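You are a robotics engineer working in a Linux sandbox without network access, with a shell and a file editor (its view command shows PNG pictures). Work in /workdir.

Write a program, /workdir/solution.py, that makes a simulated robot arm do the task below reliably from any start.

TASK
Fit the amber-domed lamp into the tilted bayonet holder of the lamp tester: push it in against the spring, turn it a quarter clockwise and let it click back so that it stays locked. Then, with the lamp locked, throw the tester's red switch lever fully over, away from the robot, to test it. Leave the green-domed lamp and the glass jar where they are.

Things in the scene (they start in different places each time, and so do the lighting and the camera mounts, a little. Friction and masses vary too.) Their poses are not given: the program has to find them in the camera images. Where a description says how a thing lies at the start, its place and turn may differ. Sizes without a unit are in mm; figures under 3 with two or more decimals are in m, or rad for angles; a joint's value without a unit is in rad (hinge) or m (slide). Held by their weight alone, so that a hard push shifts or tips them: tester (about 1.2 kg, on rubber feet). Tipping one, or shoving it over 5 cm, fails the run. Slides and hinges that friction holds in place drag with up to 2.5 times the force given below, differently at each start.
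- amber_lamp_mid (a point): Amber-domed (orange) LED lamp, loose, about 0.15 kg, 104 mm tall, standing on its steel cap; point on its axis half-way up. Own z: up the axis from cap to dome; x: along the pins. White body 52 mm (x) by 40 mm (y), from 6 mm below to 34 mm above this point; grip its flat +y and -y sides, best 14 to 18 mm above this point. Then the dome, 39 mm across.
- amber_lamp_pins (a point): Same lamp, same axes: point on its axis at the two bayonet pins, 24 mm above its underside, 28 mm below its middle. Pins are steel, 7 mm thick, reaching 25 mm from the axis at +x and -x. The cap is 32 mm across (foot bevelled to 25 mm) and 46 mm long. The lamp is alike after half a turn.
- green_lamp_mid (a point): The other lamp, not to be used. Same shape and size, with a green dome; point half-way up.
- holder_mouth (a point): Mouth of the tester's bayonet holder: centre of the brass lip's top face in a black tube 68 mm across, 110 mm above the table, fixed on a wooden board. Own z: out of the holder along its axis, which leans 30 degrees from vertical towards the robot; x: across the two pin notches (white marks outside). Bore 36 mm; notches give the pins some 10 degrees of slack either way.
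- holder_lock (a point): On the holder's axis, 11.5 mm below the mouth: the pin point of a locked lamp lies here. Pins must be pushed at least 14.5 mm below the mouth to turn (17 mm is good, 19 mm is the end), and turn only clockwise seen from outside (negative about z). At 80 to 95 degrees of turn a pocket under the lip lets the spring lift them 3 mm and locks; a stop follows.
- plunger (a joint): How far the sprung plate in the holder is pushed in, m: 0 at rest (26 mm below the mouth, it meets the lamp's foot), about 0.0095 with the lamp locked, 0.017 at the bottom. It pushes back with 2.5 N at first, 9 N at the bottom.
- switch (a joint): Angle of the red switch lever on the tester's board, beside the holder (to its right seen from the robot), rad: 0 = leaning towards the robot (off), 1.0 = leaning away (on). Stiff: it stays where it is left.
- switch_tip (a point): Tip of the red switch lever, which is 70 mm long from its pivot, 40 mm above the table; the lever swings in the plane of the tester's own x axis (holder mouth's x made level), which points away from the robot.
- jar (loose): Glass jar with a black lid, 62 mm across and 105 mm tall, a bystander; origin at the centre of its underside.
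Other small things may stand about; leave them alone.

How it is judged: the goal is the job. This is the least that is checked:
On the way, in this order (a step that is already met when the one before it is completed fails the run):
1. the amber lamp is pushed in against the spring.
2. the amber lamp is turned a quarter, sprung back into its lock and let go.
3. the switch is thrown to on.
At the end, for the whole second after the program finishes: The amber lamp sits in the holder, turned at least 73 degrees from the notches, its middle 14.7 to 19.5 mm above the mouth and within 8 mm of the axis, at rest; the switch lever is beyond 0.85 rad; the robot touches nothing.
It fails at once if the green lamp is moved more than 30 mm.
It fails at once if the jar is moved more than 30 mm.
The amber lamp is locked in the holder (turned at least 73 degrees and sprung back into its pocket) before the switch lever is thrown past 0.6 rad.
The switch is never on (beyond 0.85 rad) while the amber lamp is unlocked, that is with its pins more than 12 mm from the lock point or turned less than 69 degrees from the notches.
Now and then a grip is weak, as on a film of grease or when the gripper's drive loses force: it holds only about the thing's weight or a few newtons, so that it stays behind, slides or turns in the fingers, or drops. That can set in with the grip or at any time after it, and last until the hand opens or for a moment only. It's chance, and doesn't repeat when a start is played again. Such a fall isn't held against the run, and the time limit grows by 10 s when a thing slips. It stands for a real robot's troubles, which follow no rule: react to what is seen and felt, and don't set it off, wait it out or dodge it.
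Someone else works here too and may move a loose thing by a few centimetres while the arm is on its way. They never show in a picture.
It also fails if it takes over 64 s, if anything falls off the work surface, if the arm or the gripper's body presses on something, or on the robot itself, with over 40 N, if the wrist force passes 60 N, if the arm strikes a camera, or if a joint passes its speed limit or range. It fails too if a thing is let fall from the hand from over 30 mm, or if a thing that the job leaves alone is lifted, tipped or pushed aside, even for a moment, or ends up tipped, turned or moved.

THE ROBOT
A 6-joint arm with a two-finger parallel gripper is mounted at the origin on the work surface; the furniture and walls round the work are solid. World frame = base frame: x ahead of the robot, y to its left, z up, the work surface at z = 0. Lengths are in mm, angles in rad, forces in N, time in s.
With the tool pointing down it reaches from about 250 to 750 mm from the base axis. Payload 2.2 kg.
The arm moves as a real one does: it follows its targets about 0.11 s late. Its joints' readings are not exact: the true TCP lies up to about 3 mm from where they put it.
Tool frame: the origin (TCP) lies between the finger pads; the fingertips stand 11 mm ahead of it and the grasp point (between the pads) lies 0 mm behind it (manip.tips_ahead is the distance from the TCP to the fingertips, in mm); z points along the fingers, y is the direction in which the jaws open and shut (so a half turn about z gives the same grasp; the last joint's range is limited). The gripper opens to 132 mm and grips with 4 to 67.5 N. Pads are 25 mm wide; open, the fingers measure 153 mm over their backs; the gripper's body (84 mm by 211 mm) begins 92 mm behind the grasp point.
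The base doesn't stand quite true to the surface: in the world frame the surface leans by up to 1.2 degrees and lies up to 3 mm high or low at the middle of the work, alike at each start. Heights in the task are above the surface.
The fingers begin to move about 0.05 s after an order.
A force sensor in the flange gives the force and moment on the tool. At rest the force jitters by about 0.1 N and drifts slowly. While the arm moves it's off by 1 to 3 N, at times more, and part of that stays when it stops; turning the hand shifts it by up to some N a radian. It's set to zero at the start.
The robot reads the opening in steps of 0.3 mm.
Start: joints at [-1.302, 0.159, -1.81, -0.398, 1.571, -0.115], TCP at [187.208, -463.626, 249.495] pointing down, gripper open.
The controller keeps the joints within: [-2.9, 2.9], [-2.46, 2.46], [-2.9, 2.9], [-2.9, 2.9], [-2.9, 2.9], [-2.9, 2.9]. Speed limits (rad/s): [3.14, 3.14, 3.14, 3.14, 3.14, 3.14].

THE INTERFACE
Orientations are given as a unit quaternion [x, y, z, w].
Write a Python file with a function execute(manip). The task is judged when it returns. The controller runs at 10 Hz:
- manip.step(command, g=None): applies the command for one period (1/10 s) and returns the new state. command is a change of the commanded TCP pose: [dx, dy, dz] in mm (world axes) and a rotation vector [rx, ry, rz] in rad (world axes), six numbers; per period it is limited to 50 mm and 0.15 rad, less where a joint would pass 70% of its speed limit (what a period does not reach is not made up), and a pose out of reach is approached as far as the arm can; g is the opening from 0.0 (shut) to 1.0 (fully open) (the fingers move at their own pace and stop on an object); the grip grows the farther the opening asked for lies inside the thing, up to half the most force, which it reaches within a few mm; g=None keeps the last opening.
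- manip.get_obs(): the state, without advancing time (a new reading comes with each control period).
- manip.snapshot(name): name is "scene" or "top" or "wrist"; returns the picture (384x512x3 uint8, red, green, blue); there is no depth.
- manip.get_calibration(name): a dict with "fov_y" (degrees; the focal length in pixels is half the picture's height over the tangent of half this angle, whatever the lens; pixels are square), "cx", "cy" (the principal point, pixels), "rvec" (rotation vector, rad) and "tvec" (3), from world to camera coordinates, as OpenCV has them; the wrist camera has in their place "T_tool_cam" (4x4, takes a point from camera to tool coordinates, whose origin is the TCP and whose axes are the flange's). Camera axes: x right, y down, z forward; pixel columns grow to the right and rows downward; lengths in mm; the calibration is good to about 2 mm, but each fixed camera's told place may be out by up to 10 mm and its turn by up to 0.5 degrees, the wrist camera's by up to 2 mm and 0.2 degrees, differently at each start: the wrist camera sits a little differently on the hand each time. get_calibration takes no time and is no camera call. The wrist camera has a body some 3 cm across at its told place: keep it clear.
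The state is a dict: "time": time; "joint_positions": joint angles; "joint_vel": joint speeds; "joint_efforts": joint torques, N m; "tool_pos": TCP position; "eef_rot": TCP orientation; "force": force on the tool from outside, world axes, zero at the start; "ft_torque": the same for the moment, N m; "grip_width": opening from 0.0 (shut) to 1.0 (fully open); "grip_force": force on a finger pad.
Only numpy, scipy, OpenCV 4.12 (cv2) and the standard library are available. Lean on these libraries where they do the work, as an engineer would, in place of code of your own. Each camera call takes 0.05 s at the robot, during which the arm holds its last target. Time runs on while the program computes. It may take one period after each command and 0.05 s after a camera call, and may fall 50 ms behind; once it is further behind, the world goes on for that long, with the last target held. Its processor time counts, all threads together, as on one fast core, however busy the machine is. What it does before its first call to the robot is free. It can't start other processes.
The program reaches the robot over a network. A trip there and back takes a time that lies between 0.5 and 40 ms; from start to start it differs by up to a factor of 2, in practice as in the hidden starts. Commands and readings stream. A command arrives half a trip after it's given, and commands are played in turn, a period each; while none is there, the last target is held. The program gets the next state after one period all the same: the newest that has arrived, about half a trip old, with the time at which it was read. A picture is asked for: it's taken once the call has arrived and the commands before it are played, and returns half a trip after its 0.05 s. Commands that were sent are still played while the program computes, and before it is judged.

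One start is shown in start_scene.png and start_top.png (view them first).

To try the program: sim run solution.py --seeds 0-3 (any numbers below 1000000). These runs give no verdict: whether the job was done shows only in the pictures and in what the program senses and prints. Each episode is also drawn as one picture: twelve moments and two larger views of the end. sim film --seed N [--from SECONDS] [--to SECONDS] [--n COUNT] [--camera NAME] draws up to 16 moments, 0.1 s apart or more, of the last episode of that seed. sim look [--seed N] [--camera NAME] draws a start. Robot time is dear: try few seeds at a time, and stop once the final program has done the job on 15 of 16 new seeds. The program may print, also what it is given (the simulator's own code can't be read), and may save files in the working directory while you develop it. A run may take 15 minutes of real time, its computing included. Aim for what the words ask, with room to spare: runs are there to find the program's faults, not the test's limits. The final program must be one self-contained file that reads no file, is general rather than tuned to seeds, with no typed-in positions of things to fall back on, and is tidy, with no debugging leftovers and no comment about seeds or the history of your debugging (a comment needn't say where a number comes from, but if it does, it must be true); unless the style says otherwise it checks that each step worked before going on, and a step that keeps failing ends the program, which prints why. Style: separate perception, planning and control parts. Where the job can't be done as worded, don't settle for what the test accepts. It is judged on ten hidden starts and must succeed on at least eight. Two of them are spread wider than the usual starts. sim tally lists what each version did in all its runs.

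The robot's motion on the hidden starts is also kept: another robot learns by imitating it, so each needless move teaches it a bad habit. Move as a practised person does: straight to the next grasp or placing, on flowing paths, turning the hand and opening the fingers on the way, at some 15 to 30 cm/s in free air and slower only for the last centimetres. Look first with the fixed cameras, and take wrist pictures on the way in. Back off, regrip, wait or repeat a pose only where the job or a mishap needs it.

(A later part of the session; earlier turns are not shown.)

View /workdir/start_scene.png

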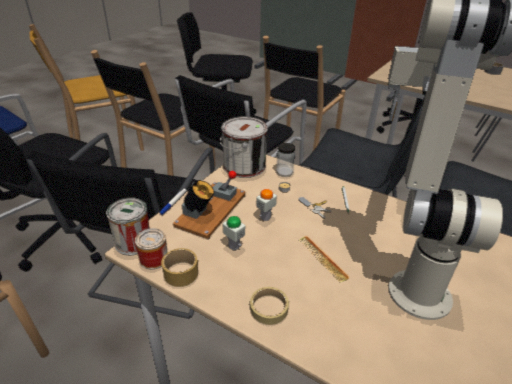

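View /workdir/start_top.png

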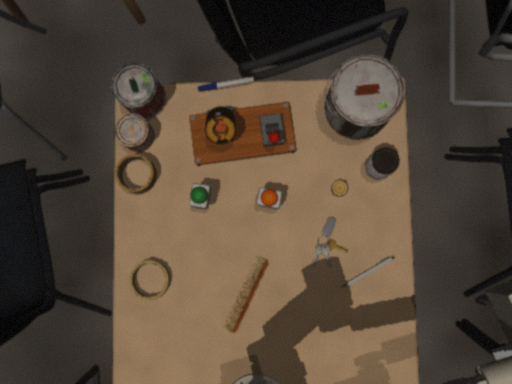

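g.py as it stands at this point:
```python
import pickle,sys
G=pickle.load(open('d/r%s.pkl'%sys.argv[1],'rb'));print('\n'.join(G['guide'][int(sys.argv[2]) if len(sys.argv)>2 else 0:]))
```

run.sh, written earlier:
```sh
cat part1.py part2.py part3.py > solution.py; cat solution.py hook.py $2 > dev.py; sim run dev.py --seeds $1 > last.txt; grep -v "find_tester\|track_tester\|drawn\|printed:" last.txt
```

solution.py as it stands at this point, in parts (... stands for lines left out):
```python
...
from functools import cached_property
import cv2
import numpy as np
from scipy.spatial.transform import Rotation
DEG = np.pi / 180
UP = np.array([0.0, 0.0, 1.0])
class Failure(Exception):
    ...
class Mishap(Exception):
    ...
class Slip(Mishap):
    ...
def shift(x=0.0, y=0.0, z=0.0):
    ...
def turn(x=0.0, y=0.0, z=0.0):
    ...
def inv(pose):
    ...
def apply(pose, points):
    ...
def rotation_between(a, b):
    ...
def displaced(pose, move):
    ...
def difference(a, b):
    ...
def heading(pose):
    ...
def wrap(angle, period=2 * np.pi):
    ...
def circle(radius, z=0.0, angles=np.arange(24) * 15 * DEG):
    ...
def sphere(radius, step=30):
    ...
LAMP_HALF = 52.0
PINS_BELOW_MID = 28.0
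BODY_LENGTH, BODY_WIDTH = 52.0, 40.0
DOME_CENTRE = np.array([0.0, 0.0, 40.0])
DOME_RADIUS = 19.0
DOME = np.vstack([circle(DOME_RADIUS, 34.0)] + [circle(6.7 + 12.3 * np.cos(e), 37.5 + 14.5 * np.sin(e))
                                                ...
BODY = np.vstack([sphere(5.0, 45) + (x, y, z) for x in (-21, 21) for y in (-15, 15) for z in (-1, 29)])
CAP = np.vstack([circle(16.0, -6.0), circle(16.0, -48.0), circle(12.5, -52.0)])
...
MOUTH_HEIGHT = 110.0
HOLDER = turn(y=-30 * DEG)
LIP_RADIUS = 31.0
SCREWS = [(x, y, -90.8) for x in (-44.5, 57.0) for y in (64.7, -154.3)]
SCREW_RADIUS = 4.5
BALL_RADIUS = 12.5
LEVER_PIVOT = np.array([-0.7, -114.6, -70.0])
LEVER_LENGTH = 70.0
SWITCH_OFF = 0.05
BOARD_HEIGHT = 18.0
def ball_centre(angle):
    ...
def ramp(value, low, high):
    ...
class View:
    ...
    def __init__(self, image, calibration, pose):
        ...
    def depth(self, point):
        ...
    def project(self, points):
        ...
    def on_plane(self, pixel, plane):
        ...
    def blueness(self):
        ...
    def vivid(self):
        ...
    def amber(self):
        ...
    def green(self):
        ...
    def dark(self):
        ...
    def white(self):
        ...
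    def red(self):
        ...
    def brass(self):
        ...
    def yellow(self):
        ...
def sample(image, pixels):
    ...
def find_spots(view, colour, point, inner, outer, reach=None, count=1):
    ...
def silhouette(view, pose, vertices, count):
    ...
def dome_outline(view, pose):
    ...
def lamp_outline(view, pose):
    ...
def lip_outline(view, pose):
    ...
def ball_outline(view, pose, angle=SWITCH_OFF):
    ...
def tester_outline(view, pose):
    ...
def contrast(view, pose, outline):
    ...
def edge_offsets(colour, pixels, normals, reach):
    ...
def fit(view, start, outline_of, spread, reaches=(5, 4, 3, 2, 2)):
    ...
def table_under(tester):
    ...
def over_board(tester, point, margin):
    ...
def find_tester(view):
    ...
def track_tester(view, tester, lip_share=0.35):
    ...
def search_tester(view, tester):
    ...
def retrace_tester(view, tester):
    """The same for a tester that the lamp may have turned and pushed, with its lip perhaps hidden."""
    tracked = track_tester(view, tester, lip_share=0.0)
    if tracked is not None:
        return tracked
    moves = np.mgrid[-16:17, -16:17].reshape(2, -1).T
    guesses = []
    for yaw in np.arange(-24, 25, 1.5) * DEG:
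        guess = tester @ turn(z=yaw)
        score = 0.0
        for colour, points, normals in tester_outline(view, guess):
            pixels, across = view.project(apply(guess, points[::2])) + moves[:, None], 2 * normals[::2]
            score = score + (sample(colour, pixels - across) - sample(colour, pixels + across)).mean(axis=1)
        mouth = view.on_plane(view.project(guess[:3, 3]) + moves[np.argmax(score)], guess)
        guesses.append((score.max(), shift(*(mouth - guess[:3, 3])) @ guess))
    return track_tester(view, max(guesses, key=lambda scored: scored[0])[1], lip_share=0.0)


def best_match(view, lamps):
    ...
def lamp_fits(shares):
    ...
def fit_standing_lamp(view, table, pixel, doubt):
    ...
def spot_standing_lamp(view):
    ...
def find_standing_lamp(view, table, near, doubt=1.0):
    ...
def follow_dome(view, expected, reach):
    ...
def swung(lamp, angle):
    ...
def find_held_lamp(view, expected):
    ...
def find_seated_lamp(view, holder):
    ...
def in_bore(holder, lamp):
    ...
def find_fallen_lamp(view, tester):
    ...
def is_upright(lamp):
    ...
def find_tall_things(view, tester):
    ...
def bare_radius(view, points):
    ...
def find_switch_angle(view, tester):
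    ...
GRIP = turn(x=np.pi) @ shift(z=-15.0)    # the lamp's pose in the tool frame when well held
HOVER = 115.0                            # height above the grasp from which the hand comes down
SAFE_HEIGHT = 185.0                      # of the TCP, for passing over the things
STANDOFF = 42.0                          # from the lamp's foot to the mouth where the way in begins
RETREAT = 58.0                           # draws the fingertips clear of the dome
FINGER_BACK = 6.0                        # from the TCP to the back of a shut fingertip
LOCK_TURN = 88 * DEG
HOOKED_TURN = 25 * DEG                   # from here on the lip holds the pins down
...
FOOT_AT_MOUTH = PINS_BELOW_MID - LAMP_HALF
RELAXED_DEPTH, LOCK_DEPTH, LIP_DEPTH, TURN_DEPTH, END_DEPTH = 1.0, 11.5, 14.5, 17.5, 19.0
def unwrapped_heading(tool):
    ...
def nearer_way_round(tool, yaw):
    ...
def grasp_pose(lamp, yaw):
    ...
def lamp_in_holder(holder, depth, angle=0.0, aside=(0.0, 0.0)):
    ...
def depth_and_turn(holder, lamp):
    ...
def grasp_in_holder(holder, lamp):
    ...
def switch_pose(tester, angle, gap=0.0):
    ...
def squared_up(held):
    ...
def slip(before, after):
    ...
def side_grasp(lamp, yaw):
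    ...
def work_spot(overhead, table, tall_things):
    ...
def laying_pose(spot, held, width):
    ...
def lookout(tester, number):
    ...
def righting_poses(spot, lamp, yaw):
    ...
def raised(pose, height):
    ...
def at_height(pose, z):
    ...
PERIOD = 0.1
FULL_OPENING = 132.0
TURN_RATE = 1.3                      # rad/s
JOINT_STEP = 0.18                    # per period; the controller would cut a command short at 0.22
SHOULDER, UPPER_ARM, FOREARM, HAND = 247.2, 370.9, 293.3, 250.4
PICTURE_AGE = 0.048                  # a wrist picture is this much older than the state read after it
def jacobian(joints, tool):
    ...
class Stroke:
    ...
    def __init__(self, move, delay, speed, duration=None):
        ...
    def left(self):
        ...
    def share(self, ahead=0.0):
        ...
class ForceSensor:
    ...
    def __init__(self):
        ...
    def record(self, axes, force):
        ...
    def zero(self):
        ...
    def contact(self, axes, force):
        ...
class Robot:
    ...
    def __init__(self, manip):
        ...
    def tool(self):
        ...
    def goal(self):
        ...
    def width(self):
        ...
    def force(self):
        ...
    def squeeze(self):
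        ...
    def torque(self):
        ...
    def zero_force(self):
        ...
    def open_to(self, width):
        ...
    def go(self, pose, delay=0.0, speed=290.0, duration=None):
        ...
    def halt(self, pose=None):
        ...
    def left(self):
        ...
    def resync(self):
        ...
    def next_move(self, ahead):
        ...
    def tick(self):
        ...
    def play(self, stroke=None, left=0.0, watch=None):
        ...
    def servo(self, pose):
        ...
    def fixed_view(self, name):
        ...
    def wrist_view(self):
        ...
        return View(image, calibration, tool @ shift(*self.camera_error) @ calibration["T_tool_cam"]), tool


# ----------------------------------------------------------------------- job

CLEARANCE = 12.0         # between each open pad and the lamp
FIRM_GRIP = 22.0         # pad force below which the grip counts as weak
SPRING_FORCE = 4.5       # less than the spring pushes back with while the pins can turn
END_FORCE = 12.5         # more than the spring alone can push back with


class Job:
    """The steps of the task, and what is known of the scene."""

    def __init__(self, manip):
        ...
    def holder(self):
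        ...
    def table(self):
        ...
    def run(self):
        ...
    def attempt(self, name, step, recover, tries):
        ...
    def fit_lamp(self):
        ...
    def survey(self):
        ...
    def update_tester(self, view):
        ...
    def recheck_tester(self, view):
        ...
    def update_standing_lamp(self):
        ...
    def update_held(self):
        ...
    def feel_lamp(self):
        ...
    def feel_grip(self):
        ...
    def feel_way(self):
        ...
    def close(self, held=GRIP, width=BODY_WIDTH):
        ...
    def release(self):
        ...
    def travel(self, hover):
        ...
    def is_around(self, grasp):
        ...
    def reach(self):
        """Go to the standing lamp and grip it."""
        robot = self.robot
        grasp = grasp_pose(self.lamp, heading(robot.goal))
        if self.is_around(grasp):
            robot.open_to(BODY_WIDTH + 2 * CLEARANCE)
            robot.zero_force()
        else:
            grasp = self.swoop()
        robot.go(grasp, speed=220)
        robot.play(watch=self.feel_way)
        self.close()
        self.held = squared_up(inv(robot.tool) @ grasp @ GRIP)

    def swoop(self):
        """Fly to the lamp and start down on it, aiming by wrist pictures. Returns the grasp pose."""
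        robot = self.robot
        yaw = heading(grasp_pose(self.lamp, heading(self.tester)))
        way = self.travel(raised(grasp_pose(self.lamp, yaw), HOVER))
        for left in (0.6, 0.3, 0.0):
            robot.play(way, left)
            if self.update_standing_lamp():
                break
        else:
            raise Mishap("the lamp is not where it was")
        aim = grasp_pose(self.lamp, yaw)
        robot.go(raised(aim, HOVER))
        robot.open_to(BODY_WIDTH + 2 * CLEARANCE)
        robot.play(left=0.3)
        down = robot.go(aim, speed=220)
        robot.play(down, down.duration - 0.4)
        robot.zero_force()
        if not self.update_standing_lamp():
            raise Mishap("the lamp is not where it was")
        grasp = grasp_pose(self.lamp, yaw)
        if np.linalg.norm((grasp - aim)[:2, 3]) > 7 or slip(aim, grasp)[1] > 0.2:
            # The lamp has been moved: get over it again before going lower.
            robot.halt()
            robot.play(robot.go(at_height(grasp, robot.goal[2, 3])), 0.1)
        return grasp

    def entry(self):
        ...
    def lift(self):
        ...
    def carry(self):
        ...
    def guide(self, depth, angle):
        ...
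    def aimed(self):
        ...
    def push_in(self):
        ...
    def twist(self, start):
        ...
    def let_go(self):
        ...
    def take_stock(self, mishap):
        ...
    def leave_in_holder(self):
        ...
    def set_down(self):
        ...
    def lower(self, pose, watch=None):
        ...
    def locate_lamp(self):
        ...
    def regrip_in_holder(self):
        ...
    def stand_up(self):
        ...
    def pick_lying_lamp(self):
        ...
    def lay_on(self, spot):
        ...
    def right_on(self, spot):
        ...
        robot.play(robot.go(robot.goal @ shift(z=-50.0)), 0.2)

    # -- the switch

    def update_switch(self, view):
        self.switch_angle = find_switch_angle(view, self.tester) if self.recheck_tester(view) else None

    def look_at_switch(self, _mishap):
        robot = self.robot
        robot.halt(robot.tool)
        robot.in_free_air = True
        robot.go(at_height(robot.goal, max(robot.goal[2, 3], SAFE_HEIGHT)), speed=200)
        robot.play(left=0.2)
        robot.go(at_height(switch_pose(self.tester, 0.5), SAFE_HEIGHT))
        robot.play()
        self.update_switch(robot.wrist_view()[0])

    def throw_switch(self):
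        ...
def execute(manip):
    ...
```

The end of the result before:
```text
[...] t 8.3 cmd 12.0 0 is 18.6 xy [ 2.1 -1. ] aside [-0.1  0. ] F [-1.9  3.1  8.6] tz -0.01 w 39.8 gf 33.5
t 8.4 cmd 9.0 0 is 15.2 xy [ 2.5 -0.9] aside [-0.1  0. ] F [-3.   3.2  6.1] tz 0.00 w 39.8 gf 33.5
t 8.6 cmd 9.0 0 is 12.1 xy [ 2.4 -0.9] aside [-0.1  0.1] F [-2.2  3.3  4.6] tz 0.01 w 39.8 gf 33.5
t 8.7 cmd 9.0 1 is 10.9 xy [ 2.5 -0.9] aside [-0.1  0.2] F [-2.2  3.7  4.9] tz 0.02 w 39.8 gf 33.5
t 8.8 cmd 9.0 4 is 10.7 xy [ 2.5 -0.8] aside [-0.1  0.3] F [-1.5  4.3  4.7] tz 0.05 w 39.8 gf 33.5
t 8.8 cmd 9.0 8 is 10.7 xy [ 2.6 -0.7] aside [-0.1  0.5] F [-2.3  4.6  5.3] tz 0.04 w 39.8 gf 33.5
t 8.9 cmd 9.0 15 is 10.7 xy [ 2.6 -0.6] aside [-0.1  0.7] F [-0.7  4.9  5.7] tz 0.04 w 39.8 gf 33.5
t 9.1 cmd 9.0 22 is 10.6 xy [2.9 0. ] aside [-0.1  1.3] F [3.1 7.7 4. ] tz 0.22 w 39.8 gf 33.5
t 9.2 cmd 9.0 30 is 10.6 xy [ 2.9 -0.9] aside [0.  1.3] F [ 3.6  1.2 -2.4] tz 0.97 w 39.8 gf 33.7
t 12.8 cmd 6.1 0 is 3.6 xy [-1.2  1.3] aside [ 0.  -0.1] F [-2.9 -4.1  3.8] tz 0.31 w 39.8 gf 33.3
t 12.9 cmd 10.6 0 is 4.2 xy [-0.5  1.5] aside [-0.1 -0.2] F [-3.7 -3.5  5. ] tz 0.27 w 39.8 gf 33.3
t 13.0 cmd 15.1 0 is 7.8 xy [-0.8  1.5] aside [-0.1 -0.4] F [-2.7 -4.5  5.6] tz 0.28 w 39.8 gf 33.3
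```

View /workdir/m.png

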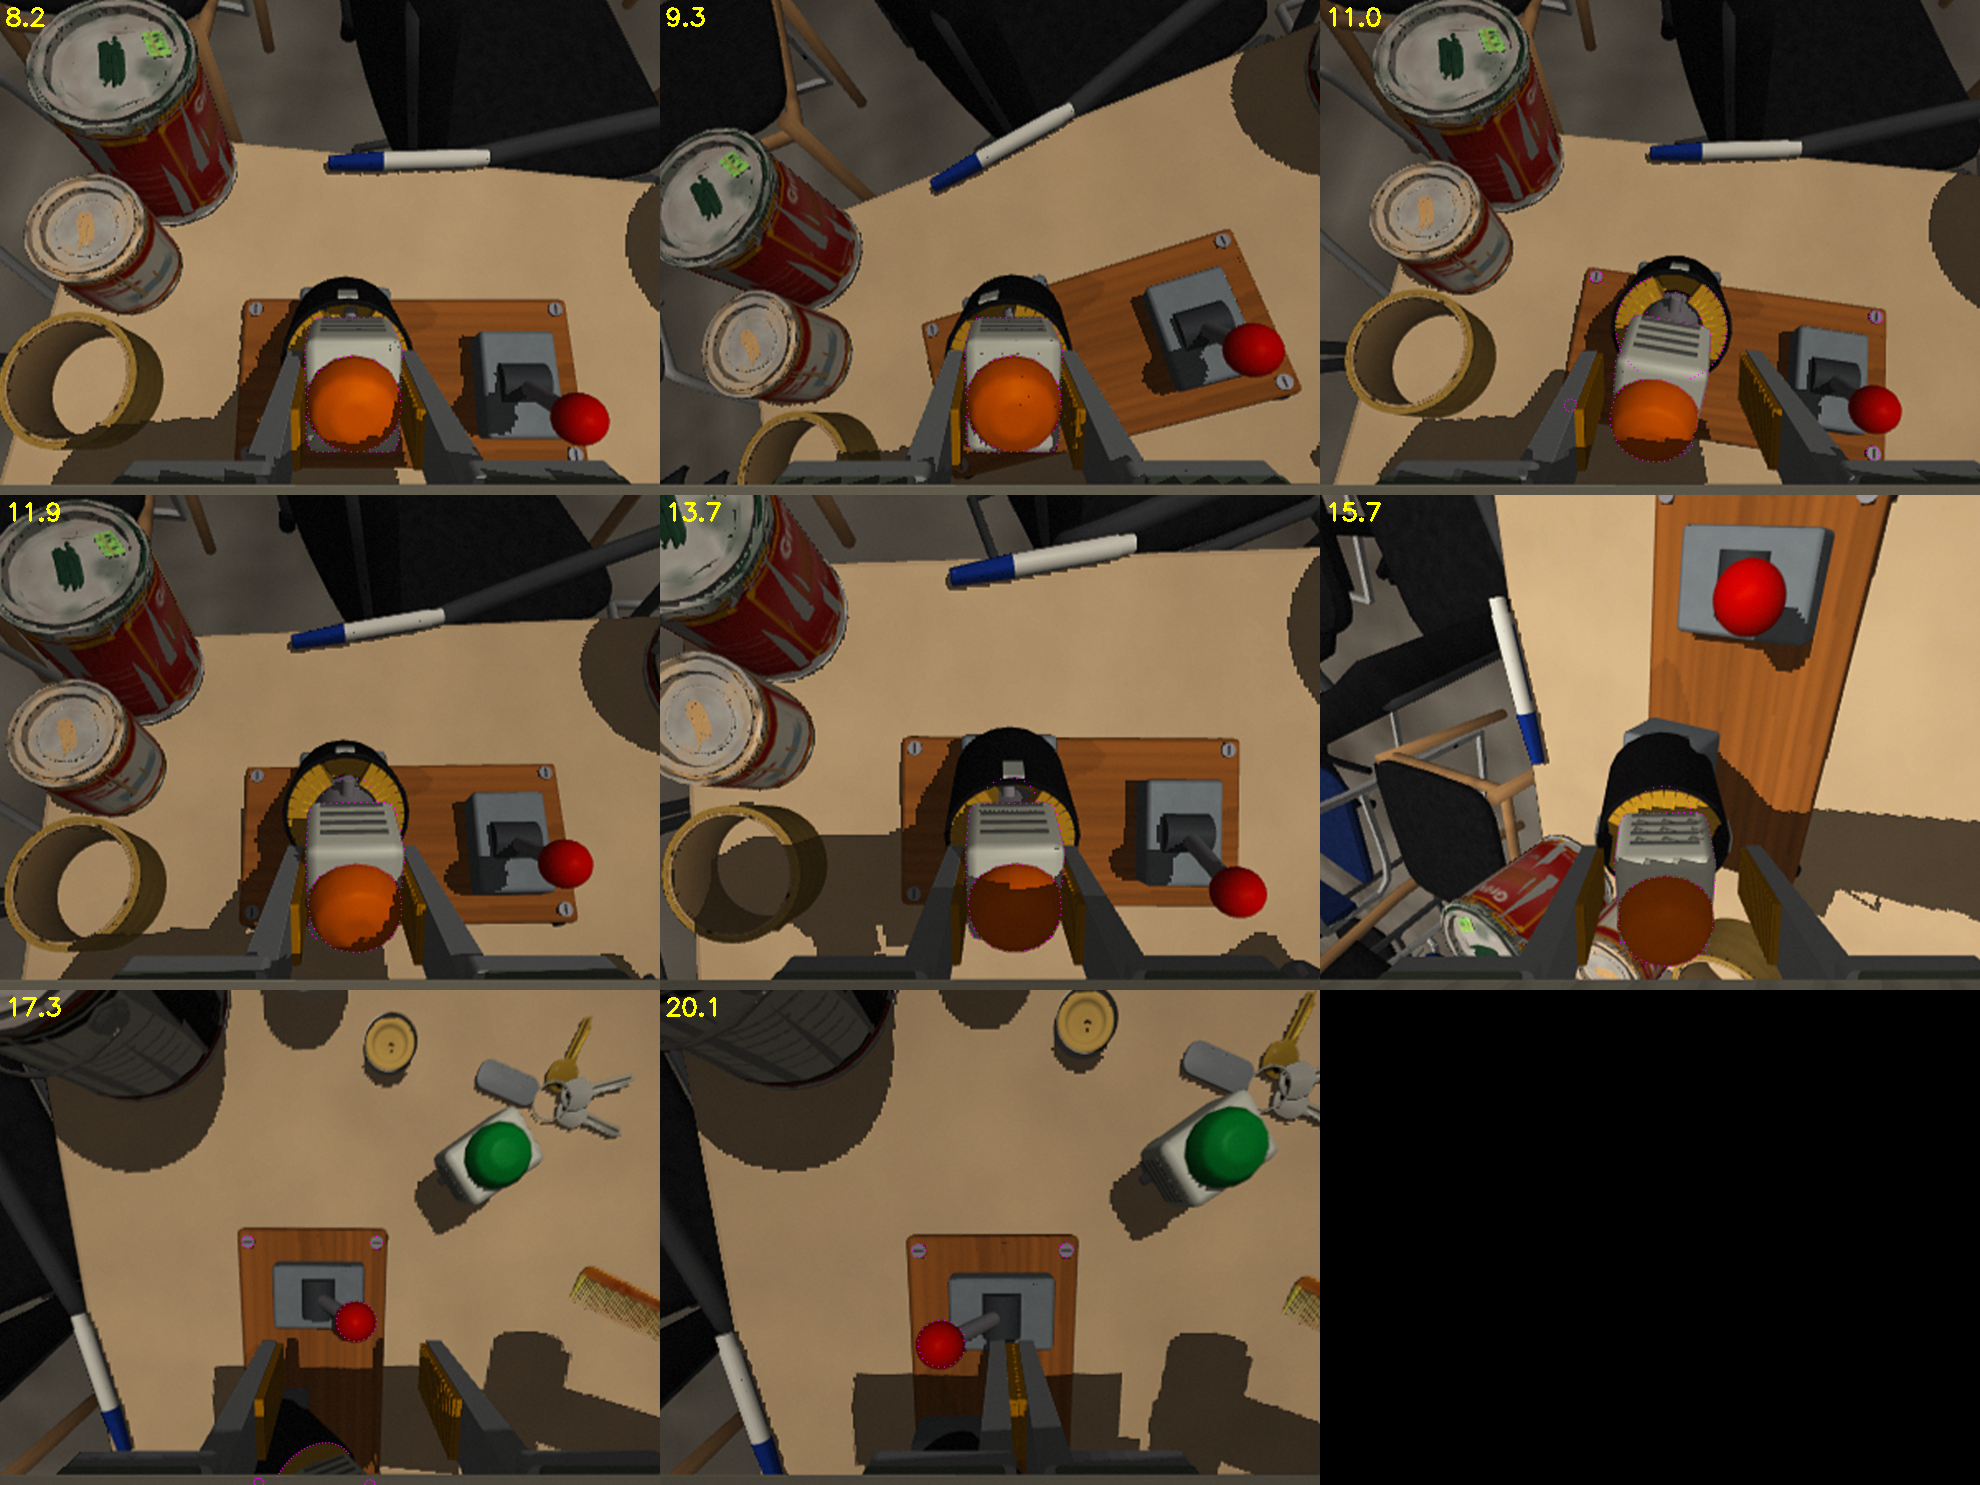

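```bash
cd /workdir && python3 g.py 31 | tail -n 22 | head -11; echo; python3 g.py 32 | tail -n 22 | head -11; bash run.sh 213 grease.py >/dev/null; grep -v "^    [0-6]\.[0-9] " last.txt; python3 g.py 33 | tail -n +13 | head -32
```

```text
t 13.0 cmd 17.4 0 is 12.2 xy [-0.9 -1. ] aside [-0.1  0. ] F [-4.1  0.6  5.2] tz 0.01 w 39.8 gf 33.6
t 13.1 cmd 18.9 0 is 15.7 xy [-0.6 -1. ] aside [-0.3  0. ] F [-4.2  0.4  6.7] tz 0.01 w 39.8 gf 33.6
t 13.2 cmd 20.4 0 is 17.6 xy [-0.4 -1. ] aside [-0.4  0. ] F [-4.1  0.7  7.3] tz -0.00 w 39.8 gf 33.6
t 13.3 cmd 21.9 0 is 19.1 xy [-0.3 -1. ] aside [-0.6  0. ] F [-4.5  0.3 10. ] tz -0.00 w 39.8 gf 33.6
t 13.4 cmd 23.4 0 is 19.8 xy [ 0.6 -1. ] aside [-1.  0.] F [-6.1 -1.  24.3] tz 0.09 w 39.8 gf 33.6
t 13.7 cmd 19.5 1 is 21.0 xy [ 1.  -0.9] aside [-1.3  0. ] F [-5.4 -1.1 24.3] tz 0.08 w 39.8 gf 33.6
t 13.8 cmd 19.5 4 is 20.8 xy [ 1.1 -0.5] aside [-1.4  0. ] F [-4.4 -2.8 15.4] tz 0.21 w 39.8 gf 33.7
t 13.9 cmd 19.5 8 is 20.7 xy [1.7 2. ] aside [-1.4  0. ] F [-2.5 -1.8  9.4] tz 0.20 w 39.8 gf 33.7
t 14.0 cmd 19.5 15 is 20.7 xy [1.5 2.9] aside [-1.5  0. ] F [-3.3 -2.9  9.5] tz 0.23 w 39.8 gf 33.7
t 14.1 cmd 19.5 22 is 20.8 xy [1.3 3.3] aside [-1.5  0. ] F [-3.7 -1.5  9.3] tz 0.22 w 39.8 gf 33.7
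t 14.2 cmd 19.5 30 is 20.4 xy [1.4 3.6] aside [-1.6  0. ] F [-3.4 -1.   5.1] tz 0.17 w 39.8 gf 33.7

t 13.1 cmd 17.4 0 is 12.0 xy [-0.7  1.5] aside [-0.1 -0.5] F [-2.8 -3.9  6.4] tz 0.25 w 39.8 gf 33.3
t 13.2 cmd 18.9 0 is 15.0 xy [-0.6  1.5] aside [-0.1 -0.6] F [-3.3 -3.6  8. ] tz 0.27 w 39.8 gf 33.3
t 13.3 cmd 20.4 0 is 16.9 xy [-0.6  1.5] aside [-0.2 -0.6] F [-3.3 -3.5  8.9] tz 0.25 w 39.8 gf 33.3
t 13.4 cmd 21.9 0 is 18.3 xy [-0.6  1.5] aside [-0.2 -0.7] F [-2.5 -3.8  9.2] tz 0.25 w 39.8 gf 33.3
t 13.5 cmd 23.4 0 is 19.1 xy [0.2 1.7] aside [-0.4 -0.8] F [-5.5 -3.6 23.7] tz 0.22 w 39.8 gf 33.3
t 13.8 cmd 18.9 1 is 20.2 xy [0.7 1.9] aside [-0.7 -0.9] F [-4.7 -4.2 14.5] tz 0.27 w 39.8 gf 33.3
t 13.8 cmd 18.9 4 is 20.1 xy [0.7 1.9] aside [-0.9 -1.1] F [-4.9 -4.   9. ] tz 0.32 w 39.8 gf 33.3
t 13.9 cmd 18.9 8 is 20.1 xy [0.6 1.9] aside [-0.9 -1.2] F [-3.5 -4.4 10.8] tz 0.33 w 39.8 gf 33.3
t 14.1 cmd 18.9 15 is 20.1 xy [0.4 2.1] aside [-1.  -1.2] F [-3.6 -2.6  7.9] tz 0.30 w 39.8 gf 33.3
t 14.2 cmd 18.9 22 is 19.9 xy [0.5 2.4] aside [-1.  -1.3] F [-2.6 -3.3  7.1] tz 0.23 w 39.8 gf 33.3
t 14.2 cmd 18.9 30 is 19.0 xy [1.  2.6] aside [-1.1 -1.3] F [-4.2 -1.   6.8] tz 0.25 w 39.8 gf 33.3
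seed 213: ran (37.12 s, 1.12 s of it while the program computed)
  peaks (forces smoothed over 0.04 s; joint_speed as a share of its limit): {'wrist_N': 19.29, 'joint_speed': 0.57}
  printed:
    8.0 find_held_lamp [-0.2 -0.   0.4] [ 0.  -1.2 -0. ] (19 ms)
    8.2 s, fitting the lamp: the spring has pushed the lamp back
    8.7 track_tester [630.6  83.3 112. ] [-2.9 -0.3 -1.1] (4 ms)
    8.7 retrace_tester [630.6  83.3 112. ] [-2.9 -0.3 -1.1] (4 ms)
    8.7 find_seated_lamp None (23 ms)
    10.0 track_tester [630.5  82.3 112.1] [-2.7 -0.3 -1.2] (4 ms)
    10.0 retrace_tester [630.5  82.3 112.1] [-2.7 -0.3 -1.2] (4 ms)
    10.0 find_seated_lamp None (7 ms)
    10.0 find_fallen_lamp [521.4  48.2  19.4] [74.   1.3 84.7] (407 ms)
    11.3 find_fallen_lamp [520.9  48.5  20.1] [74.4  1.2 83.5] (410 ms)
    24.0 track_tester [629.4  82.  112. ] [-2.8 -0.3 -1.2] (7 ms)
    24.0 find_standing_lamp [417.7 -60.4  55.6] [-7.6 -0.4 -1.2] (15 ms)
    24.8 track_tester None (7 ms)
    24.8 track_tester None (4 ms)
    24.8 find_standing_lamp [417.7 -59.7  55.4] [-7.9 -0.4 -1.2] (15 ms)
    26.0 find_held_lamp [-1.1 -0.1 -2.9] [-0.1 -0.2 -0. ] (23 ms)
    27.9 find_held_lamp [-1.3 -0.1 -3.2] [-0.1 -0.  -0. ] (22 ms)
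    27.9 track_tester [630.3  83.1 112.3] [-2.9 -0.3 -1.1] (4 ms)
    30.0 find_held_lamp [-1.4 -0.1 -3.2] [-0.1  0.1 -0. ] (19 ms)
    depth_error 1.9 t 31.7 cmd 19.4 88 is 20.8 xy [2.8 0.7] aside [-0.3  0. ] F [-1.5 -0.3  9.2] tz 0.05 w 39.8 gf 33.7
    32.1 find_seated_lamp [ 0.9  0.8 16.1] [-87.6  -0.2   0.4] (16 ms)
    32.1 track_tester [630.1  83.2 112.2] [-3.  -0.3 -1.1] (7 ms)
    32.1 retrace_tester [630.1  83.2 112.2] [-3.  -0.3 -1.1] (7 ms)
    32.1 find_switch_angle 0.060000000000000026 (19 ms)
    35.8 track_tester [631.1  82.3 112.3] [-2.7 -0.3 -1.1] (6 ms)
    35.8 retrace_tester [631.1  82.3 112.3] [-2.7 -0.3 -1.1] (6 ms)
    35.8 find_switch_angle 1.02 (19 ms)
    The lamp is locked and the switch is on.
    log r33
seed 213 drawn, picture: /workdir/pics/film_63_213.png
1 run
t 7.6 cmd 20.8 -0 is 17.8 xy [ 1.3 -0.5] aside [0. 0.] F [-0.7  0.   8.8] tz 0.05 w 39.8 gf 33.7
t 7.7 cmd 22.3 -0 is 19.3 xy [ 1.3 -0.5] aside [0. 0.] F [-0.3 -0.6  8.6] tz 0.05 w 39.8 gf 33.7
t 7.8 cmd 23.8 -0 is 20.1 xy [ 2.  -0.3] aside [-0.3  0. ] F [-5.2 -0.8 22.1] tz 0.06 w 39.8 gf 33.7
t 8.1 cmd 19.1 1 is 20.6 xy [ 2.8 -0.3] aside [-0.3  0. ] F [-2.9 -0.4 18.1] tz 0.04 w 39.8 gf 33.0
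t 8.2 cmd 19.1 4 is 21.0 xy [ 2.2 -0.2] aside [-0.3  0. ] F [-0.3  0.6  0.9] tz 0.03 w 40.1 gf 33.0
t 28.4 cmd -24.5 0 is -29.8 xy [0.4 0.4] aside [0. 0.] F [0.5 0.1 0. ] tz 0.04 w 39.8 gf 33.7
t 28.6 cmd -20.0 0 is -26.6 xy [0.8 0.7] aside [0. 0.] F [ 0.5  0.2 -0.9] tz 0.04 w 39.8 gf 33.7
t 28.6 cmd -15.5 0 is -22.0 xy [0.5 1.1] aside [0. 0.] F [-0.1  0.   0. ] tz 0.03 w 39.8 gf 33.7
t 28.8 cmd -11.0 0 is -17.4 xy [0.3 1.7] aside [0. 0.] F [-0.4 -0.4  0.2] tz 0.06 w 39.8 gf 33.7
t 28.9 cmd -6.5 0 is -12.8 xy [0.2 1.8] aside [0. 0.] F [ 0.3 -0.5 -0.4] tz 0.05 w 39.8 gf 33.7
t 28.9 cmd -2.0 0 is -8.2 xy [0.4 1. ] aside [0. 0.] F [ 0.7 -0.3 -0.6] tz 0.05 w 39.8 gf 33.7
t 29.1 cmd 2.5 0 is -3.7 xy [0.5 0.4] aside [0. 0.] F [-0.3 -0.7 -0.6] tz 0.07 w 39.8 gf 33.7
t 29.1 cmd 7.0 0 is 0.9 xy [ 0.6 -0.1] aside [0. 0.] F [-0.   0.4 -0.4] tz 0.04 w 39.8 gf 33.7
t 29.2 cmd 11.5 0 is 5.2 xy [ 0.8 -0.3] aside [0. 0.] F [-0.5  0.2  1.9] tz 0.05 w 39.8 gf 33.7
t 29.4 cmd 16.0 0 is 9.4 xy [ 1.2 -0.3] aside [0. 0.] F [-0.4  0.1  4.8] tz 0.06 w 39.8 gf 33.7
t 29.4 cmd 17.8 0 is 13.7 xy [ 1.3 -0.3] aside [0. 0.] F [-1.4  0.3  5.2] tz 0.06 w 39.8 gf 33.7
t 29.6 cmd 19.3 0 is 16.3 xy [ 1.3 -0.3] aside [0. 0.] F [-1.3 -0.5  6.8] tz 0.05 w 39.8 gf 33.7
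t 29.6 cmd 20.8 0 is 17.8 xy [ 1.3 -0.2] aside [0. 0.] F [-1.7  0.3  8.1] tz 0.05 w 39.8 gf 33.7
t 29.8 cmd 22.3 0 is 19.3 xy [ 1.3 -0.3] aside [0. 0.] F [-1.   0.3  8.2] tz 0.05 w 39.8 gf 33.7
t 29.9 cmd 23.8 0 is 20.6 xy [ 1.4 -0.2] aside [0. 0.] F [-2.6 -0.7 16.2] tz 0.06 w 39.8 gf 33.7
t 30.1 cmd 19.4 1 is 20.9 xy [ 2.2 -0.2] aside [-0.  0.] F [-3.  -0.9 17.3] tz 0.06 w 39.8 gf 33.7
t 30.2 cmd 19.4 4 is 20.9 xy [ 2.2 -0.1] aside [-0.  0.] F [-1.7 -1.  16.6] tz 0.09 w 39.8 gf 33.7
t 30.3 cmd 19.4 8 is 20.9 xy [2.2 0. ] aside [-0.  0.] F [-2.4  0.6 15.2] tz 0.10 w 39.8 gf 33.7
t 30.4 cmd 19.4 15 is 20.9 xy [2.2 0.1] aside [-0.  0.] F [-2.3 -0.1 16.2] tz 0.09 w 39.8 gf 33.7
t 30.5 cmd 19.4 22 is 20.9 xy [2.3 0.2] aside [-0.  0.] F [-3.3 -0.  15. ] tz 0.09 w 39.8 gf 33.7
t 30.6 cmd 19.4 30 is 20.9 xy [2.3 0.4] aside [-0.  0.] F [-1.6 -1.8 15.9] tz 0.06 w 39.8 gf 33.7
t 30.7 cmd 19.4 37 is 20.9 xy [2.4 0.5] aside [-0.  0.] F [-2.8 -1.  15.2] tz 0.08 w 39.8 gf 33.7
t 30.8 cmd 19.4 45 is 20.9 xy [2.4 0.7] aside [-0.2  0. ] F [-4.   0.3 16.6] tz 0.07 w 39.8 gf 33.7
t 30.9 cmd 19.4 52 is 20.9 xy [2.6 0.7] aside [-0.2  0. ] F [-2.7 -0.  16. ] tz 0.07 w 39.8 gf 33.7
t 31.0 cmd 19.4 60 is 21.0 xy [2.6 0.7] aside [-0.2  0. ] F [-3.2  1.6 13.2] tz 0.05 w 39.8 gf 33.7
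t 31.1 cmd 19.4 67 is 20.9 xy [2.5 0.7] aside [-0.3  0. ] F [-3.8  0.3 12.4] tz 0.06 w 39.8 gf 33.7
t 31.2 cmd 19.4 74 is 20.8 xy [2.7 0.7] aside [-0.3  0. ] F [-0.5  0.3  9.6] tz 0.04 w 39.8 gf 33.7
```

```bash
cd /workdir && sim film --seed 213 --from 8.0 --to 9.1 --n 12 --camera wrist; python3 - <<'X'
import pickle
G=pickle.load(open('d/r33.pkl','rb'))
for c,g,o in G['steps']:
    if 7.9<o['time']<8.9: print('%.1f'%o['time'],round(g*132,1),round(o['grip_width']*132,1),round(o['grip_force'],1))
X
```

```text
picture: /workdir/pics/part_8_213.png
7.9 32.0 39.8 33.7
8.1 40.1 39.8 17.1
8.2 40.1 40.1 0.0
8.3 32.0 37.1 0.0
8.4 64.0 36.5 0.0
8.5 64.0 57.4 0.0
8.6 64.0 63.1 0.0
8.8 64.0 64.0 0.0
8.9 64.0 64.0 0.0
```

View /workdir/pics/part_8_213.png

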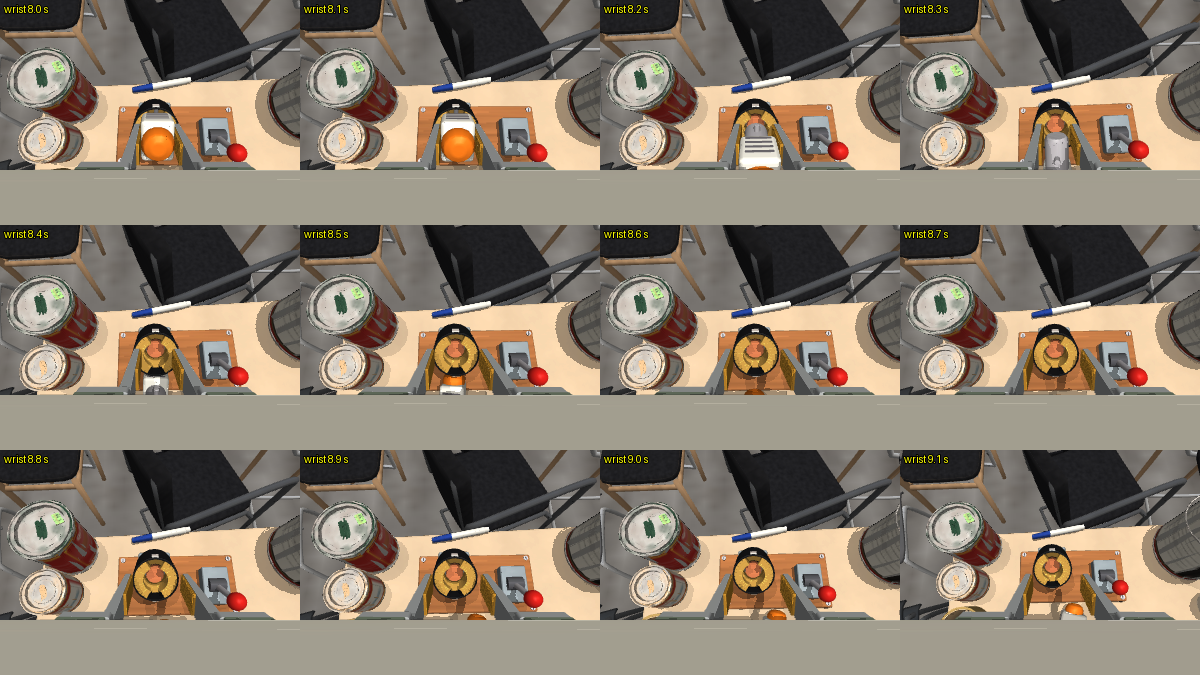

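```bash
cd /workdir && python3 - <<'X'
def sub(f,a,b):
    s=open(f).read(); assert s.count(a)==1,(f,a); open(f,'w').write(s.replace(a,b))
f='part3.py'
sub(f,'SPRING_FORCE = 4.5','SPRING_FORCE = 4.0')
sub(f,'''        robot.zero_force()
        robot.in_free_air = True
        robot.play(left=0.1, watch''','''        robot.sensor.zero()
        robot.play(left=0.1, watch''')
sub(f,'''    def look_at_switch(self, _mishap):
''','''    def look_at_switch(self, _mishap):
        """Stop, rise over the switch and measure it afresh."""
''')
sub('part1.py','"""The same for a tester that the lamp may have turned and pushed, with its lip perhaps hidden."""','"""The same for a tester that contact may have turned and pushed, with its lip perhaps hidden."""')
X
cat part1.py part2.py part3.py > solution.py; awk 'length>120' solution.py; python3 -m pyflakes solution.py 2>&1 | head; sim run solution.py --seeds 300-303
```

```text
seed 300: ran (15.46 s)
  peaks (forces smoothed over 0.04 s; joint_speed as a share of its limit): {'wrist_N': 17.23, 'joint_speed': 0.55}; upsets: ['amber_lamp was moved 15 mm at 2.4 s']
  printed:
    The lamp is locked and the switch is on.
seed 301: ran (15.24 s, 0.05 s of it while the program computed)
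  peaks (forces smoothed over 0.04 s; joint_speed as a share of its limit): {'wrist_N': 14.61, 'joint_speed': 0.54}; upsets: ['amber_lamp was moved 23 mm at 1.9 s']
  printed:
    The lamp is locked and the switch is on.
seed 302: ran (15.46 s)
  peaks (forces smoothed over 0.04 s; joint_speed as a share of its limit): {'wrist_N': 22.01, 'joint_speed': 0.5}; upsets: ['amber_lamp was moved 35 mm at 1.3 s']
  printed:
    The lamp is locked and the switch is on.
seed 303: ran (14.87 s)
  peaks (forces smoothed over 0.04 s; joint_speed as a share of its limit): {'wrist_N': 14.49, 'joint_speed': 0.59}
  printed:
    The lamp is locked and the switch is on.
seed 300 drawn, picture: /workdir/pics/film_67_300.png
seed 301 drawn, picture: /workdir/pics/film_67_301.png
seed 302 drawn, picture: /workdir/pics/film_67_302.png
seed 303 drawn, picture: /workdir/pics/film_67_303.png
4 run
```

```bash
cd /workdir && sim run solution.py --seeds 304-309 | grep -v printed:
```

```text
seed 304: ran (14.62 s)
  peaks (forces smoothed over 0.04 s; joint_speed as a share of its limit): {'wrist_N': 18.16, 'joint_speed': 0.55}
    The lamp is locked and the switch is on.
seed 305: ran (15.16 s)
  peaks (forces smoothed over 0.04 s; joint_speed as a share of its limit): {'wrist_N': 18.42, 'joint_speed': 0.61}; upsets: ['amber_lamp was moved 32 mm at 2.0 s']
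    The lamp is locked and the switch is on.
seed 306: ran (16.02 s)
  peaks (forces smoothed over 0.04 s; joint_speed as a share of its limit): {'wrist_N': 13.84, 'joint_speed': 0.51}; upsets: ['amber_lamp was moved 31 mm at 2.1 s']
    The lamp is locked and the switch is on.
seed 307: ran (14.99 s)
  peaks (forces smoothed over 0.04 s; joint_speed as a share of its limit): {'wrist_N': 14.89, 'joint_speed': 0.54}
    The lamp is locked and the switch is on.
seed 308: ran (14.56 s)
  peaks (forces smoothed over 0.04 s; joint_speed as a share of its limit): {'wrist_N': 17.97, 'joint_speed': 0.55}; upsets: ['amber_lamp was moved 21 mm at 1.3 s']
    The lamp is locked and the switch is on.
seed 309: ran (15.72 s, 0.05 s of it while the program computed)
  peaks (forces smoothed over 0.04 s; joint_speed as a share of its limit): {'wrist_N': 18.52, 'joint_speed': 0.55}
    The lamp is locked and the switch is on.
seed 304 drawn, picture: /workdir/pics/film_73_304.png
seed 305 drawn, picture: /workdir/pics/film_73_305.png
seed 306 drawn, picture: /workdir/pics/film_73_306.png
seed 307 drawn, picture: /workdir/pics/film_73_307.png
seed 308 drawn, picture: /workdir/pics/film_73_308.png
seed 309 drawn, picture: /workdir/pics/film_73_309.png
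6 run
```

```bash
cd /workdir && sim run solution.py --seeds 310-315 | grep -v printed:; sim tally | tail -7; python3 -c "
import cv2;print(cv2.imread('pics/film_67_300.png').shape)"
```

```text
seed 310: ran (14.82 s)
  peaks (forces smoothed over 0.04 s; joint_speed as a share of its limit): {'wrist_N': 12.7, 'joint_speed': 0.58}
    The lamp is locked and the switch is on.
seed 311: ran (14.63 s)
  peaks (forces smoothed over 0.04 s; joint_speed as a share of its limit): {'wrist_N': 11.54, 'joint_speed': 0.55}
    The lamp is locked and the switch is on.
seed 312: ran (15.65 s, 0.05 s of it while the program computed)
  peaks (forces smoothed over 0.04 s; joint_speed as a share of its limit): {'wrist_N': 16.14, 'joint_speed': 0.56}; upsets: ['amber_lamp was moved 31 mm at 2.3 s']
    The lamp is locked and the switch is on.
seed 313: ran (14.99 s, 0.05 s of it while the program computed)
  peaks (forces smoothed over 0.04 s; joint_speed as a share of its limit): {'wrist_N': 15.34, 'joint_speed': 0.6}; upsets: ['amber_lamp was moved 16 mm at 1.9 s']
    The lamp is locked and the switch is on.
seed 314: ran (14.64 s)
  peaks (forces smoothed over 0.04 s; joint_speed as a share of its limit): {'wrist_N': 14.2, 'joint_speed': 0.61}; upsets: ['amber_lamp was moved 18 mm at 1.7 s']
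    The lamp is locked and the switch is on.
seed 315: ran (14.41 s)
  peaks (forces smoothed over 0.04 s; joint_speed as a share of its limit): {'wrist_N': 17.77, 'joint_speed': 0.52}
    The lamp is locked and the switch is on.
seed 310 drawn, picture: /workdir/pics/film_79_310.png
seed 311 drawn, picture: /workdir/pics/film_79_311.png
seed 312 drawn, picture: /workdir/pics/film_79_312.png
seed 313 drawn, picture: /workdir/pics/film_79_313.png
seed 314 drawn, picture: /workdir/pics/film_79_314.png
seed 315 drawn, picture: /workdir/pics/film_79_315.png
6 run
version 21, solution.py: 16 runs, on seeds 200-215; peak wrist force 60 N, highest fall 0 mm, largest shift of a thing to be left alone 0 mm
version 22, dev.py: 1 runs, on seeds 212; peak wrist force 21 N, highest fall 0 mm, largest shift of a thing to be left alone 0 mm
version 23, dev.py: 1 runs, on seeds 212; peak wrist force 20 N, highest fall 55 mm, largest shift of a thing to be left alone 0 mm
version 24, dev.py: 1 runs, on seeds 212; peak wrist force 25 N, highest fall 0 mm, largest shift of a thing to be left alone 0 mm
version 25, dev.py: 1 runs, on seeds 212; peak wrist force 24 N, highest fall 0 mm, largest shift of a thing to be left alone 0 mm
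version 26, dev.py: 1 runs, on seeds 213; peak wrist force 19 N, highest fall 80 mm, largest shift of a thing to be left alone 0 mm
version 27, solution.py as it stands: 16 runs, on seeds 300-315; peak wrist force 22 N, highest fall 0 mm, largest shift of a thing to be left alone 0 mm
(1125, 1200, 3)
```

```bash
cd /workdir && python3 - <<'X'
import cv2,glob,numpy as np
I=[]
for s in range(300,316):
    im=cv2.imread(glob.glob(f'pics/film_*_{s}.png')[0])[675:]
    im=cv2.resize(im,(800,300),interpolation=cv2.INTER_AREA);cv2.putText(im,str(s),(5,40),0,.8,(0,255,255),2);I.append(im)
for k in (0,1): cv2.imwrite(f'end{k}.png',np.vstack([np.hstack(I[i:i+2]) for i in range(8*k,8*k+8,2)]))
X
grep -n -i "seed\|debug\|open(" solution.py; wc -l solution.py
```

View /workdir/end0.png

View /workdir/end1.png

```text
1347 solution.py
```

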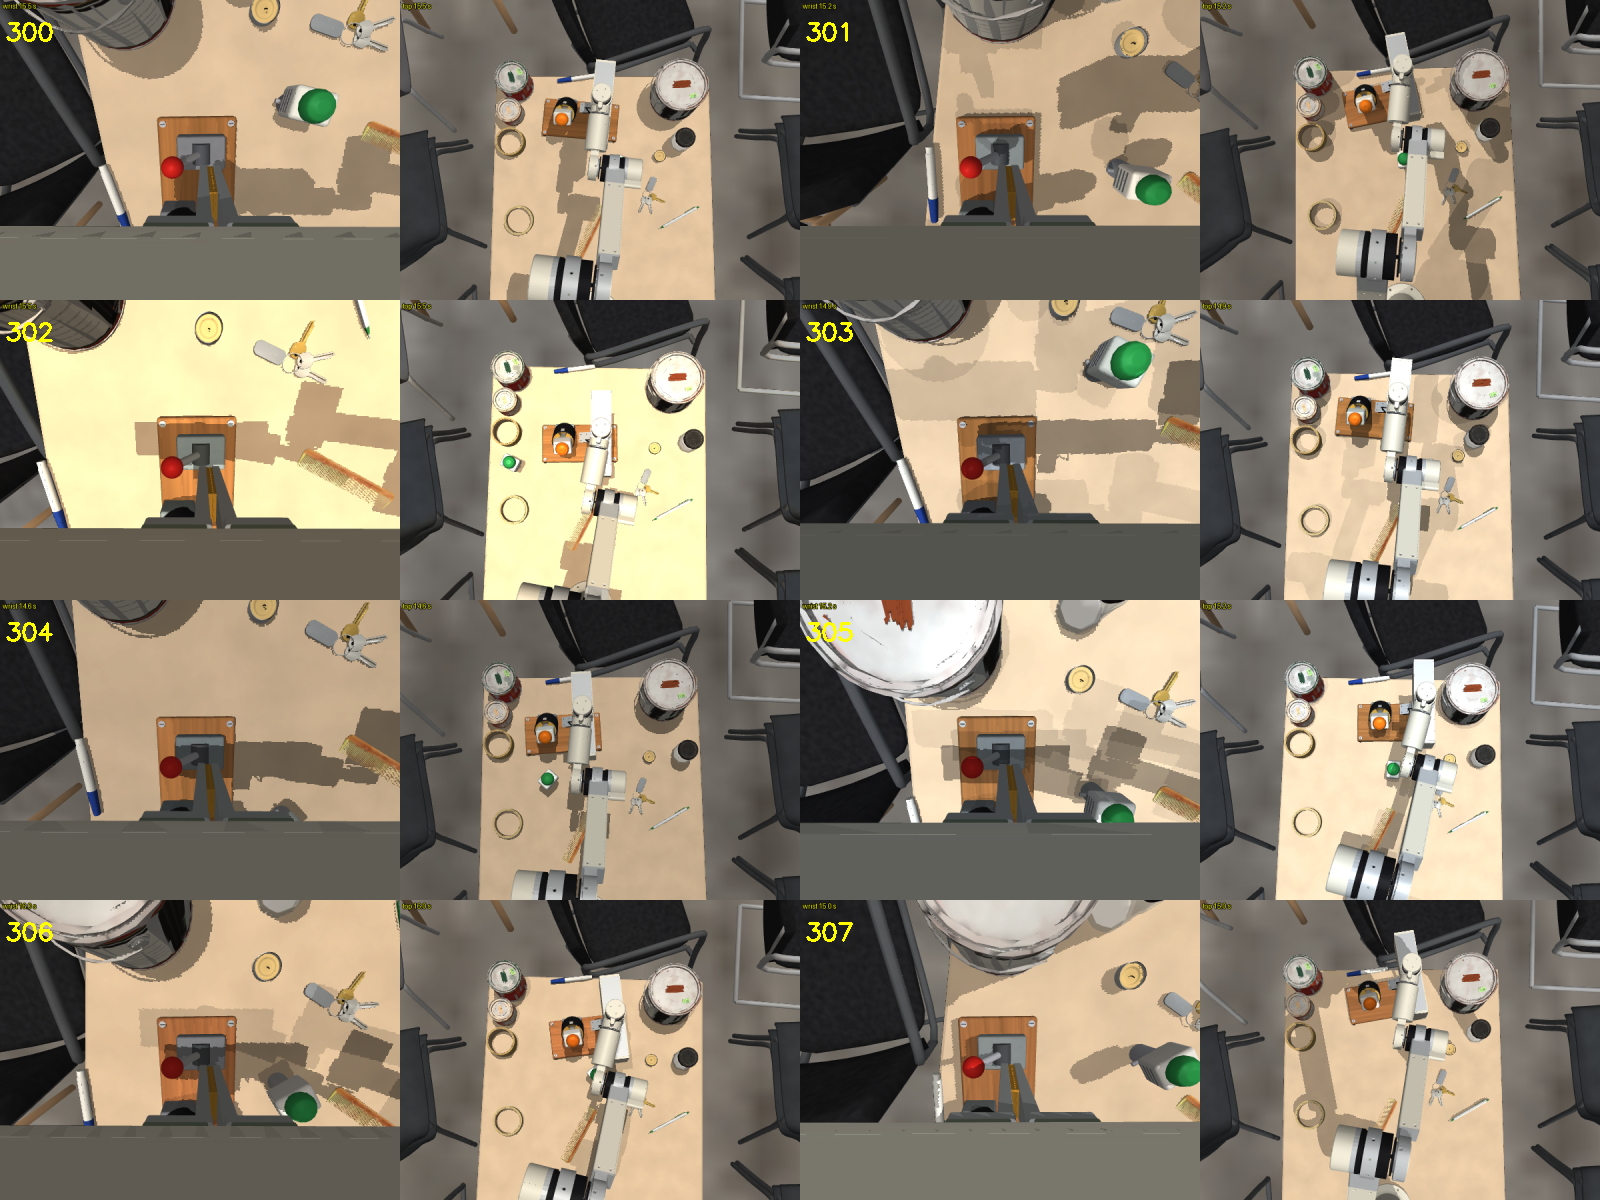

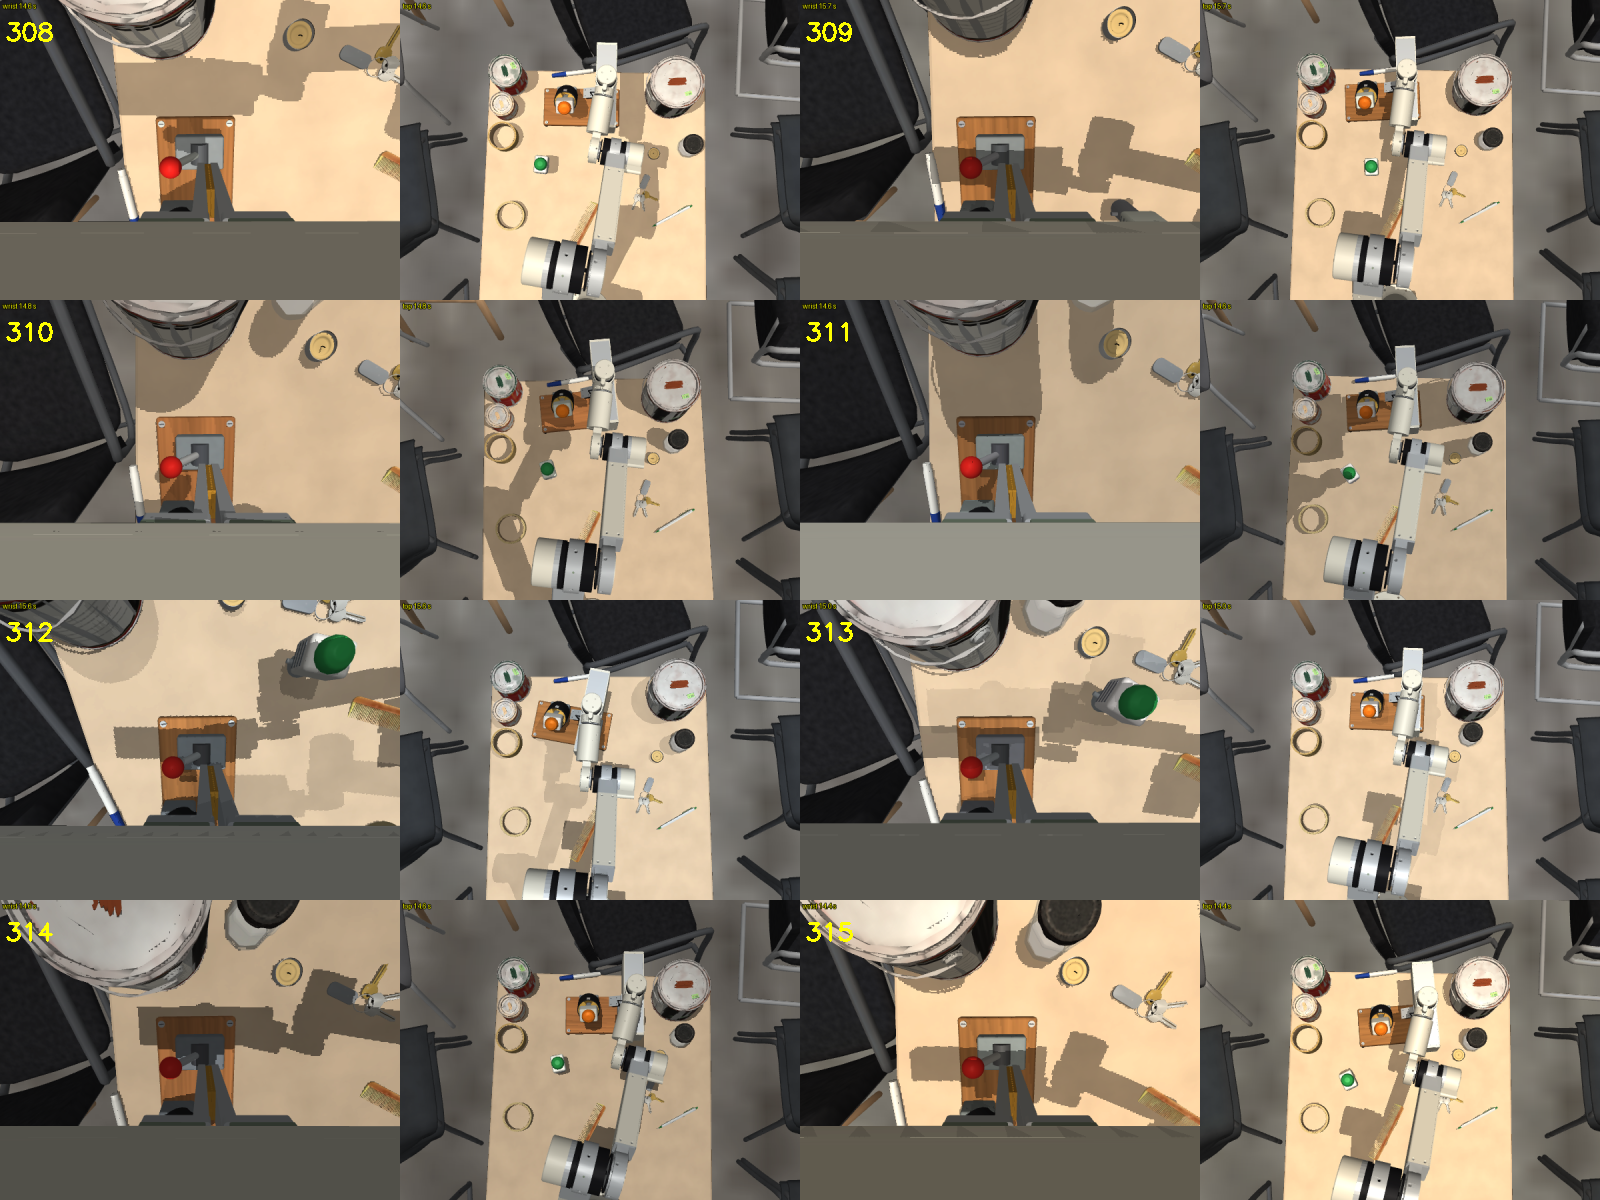

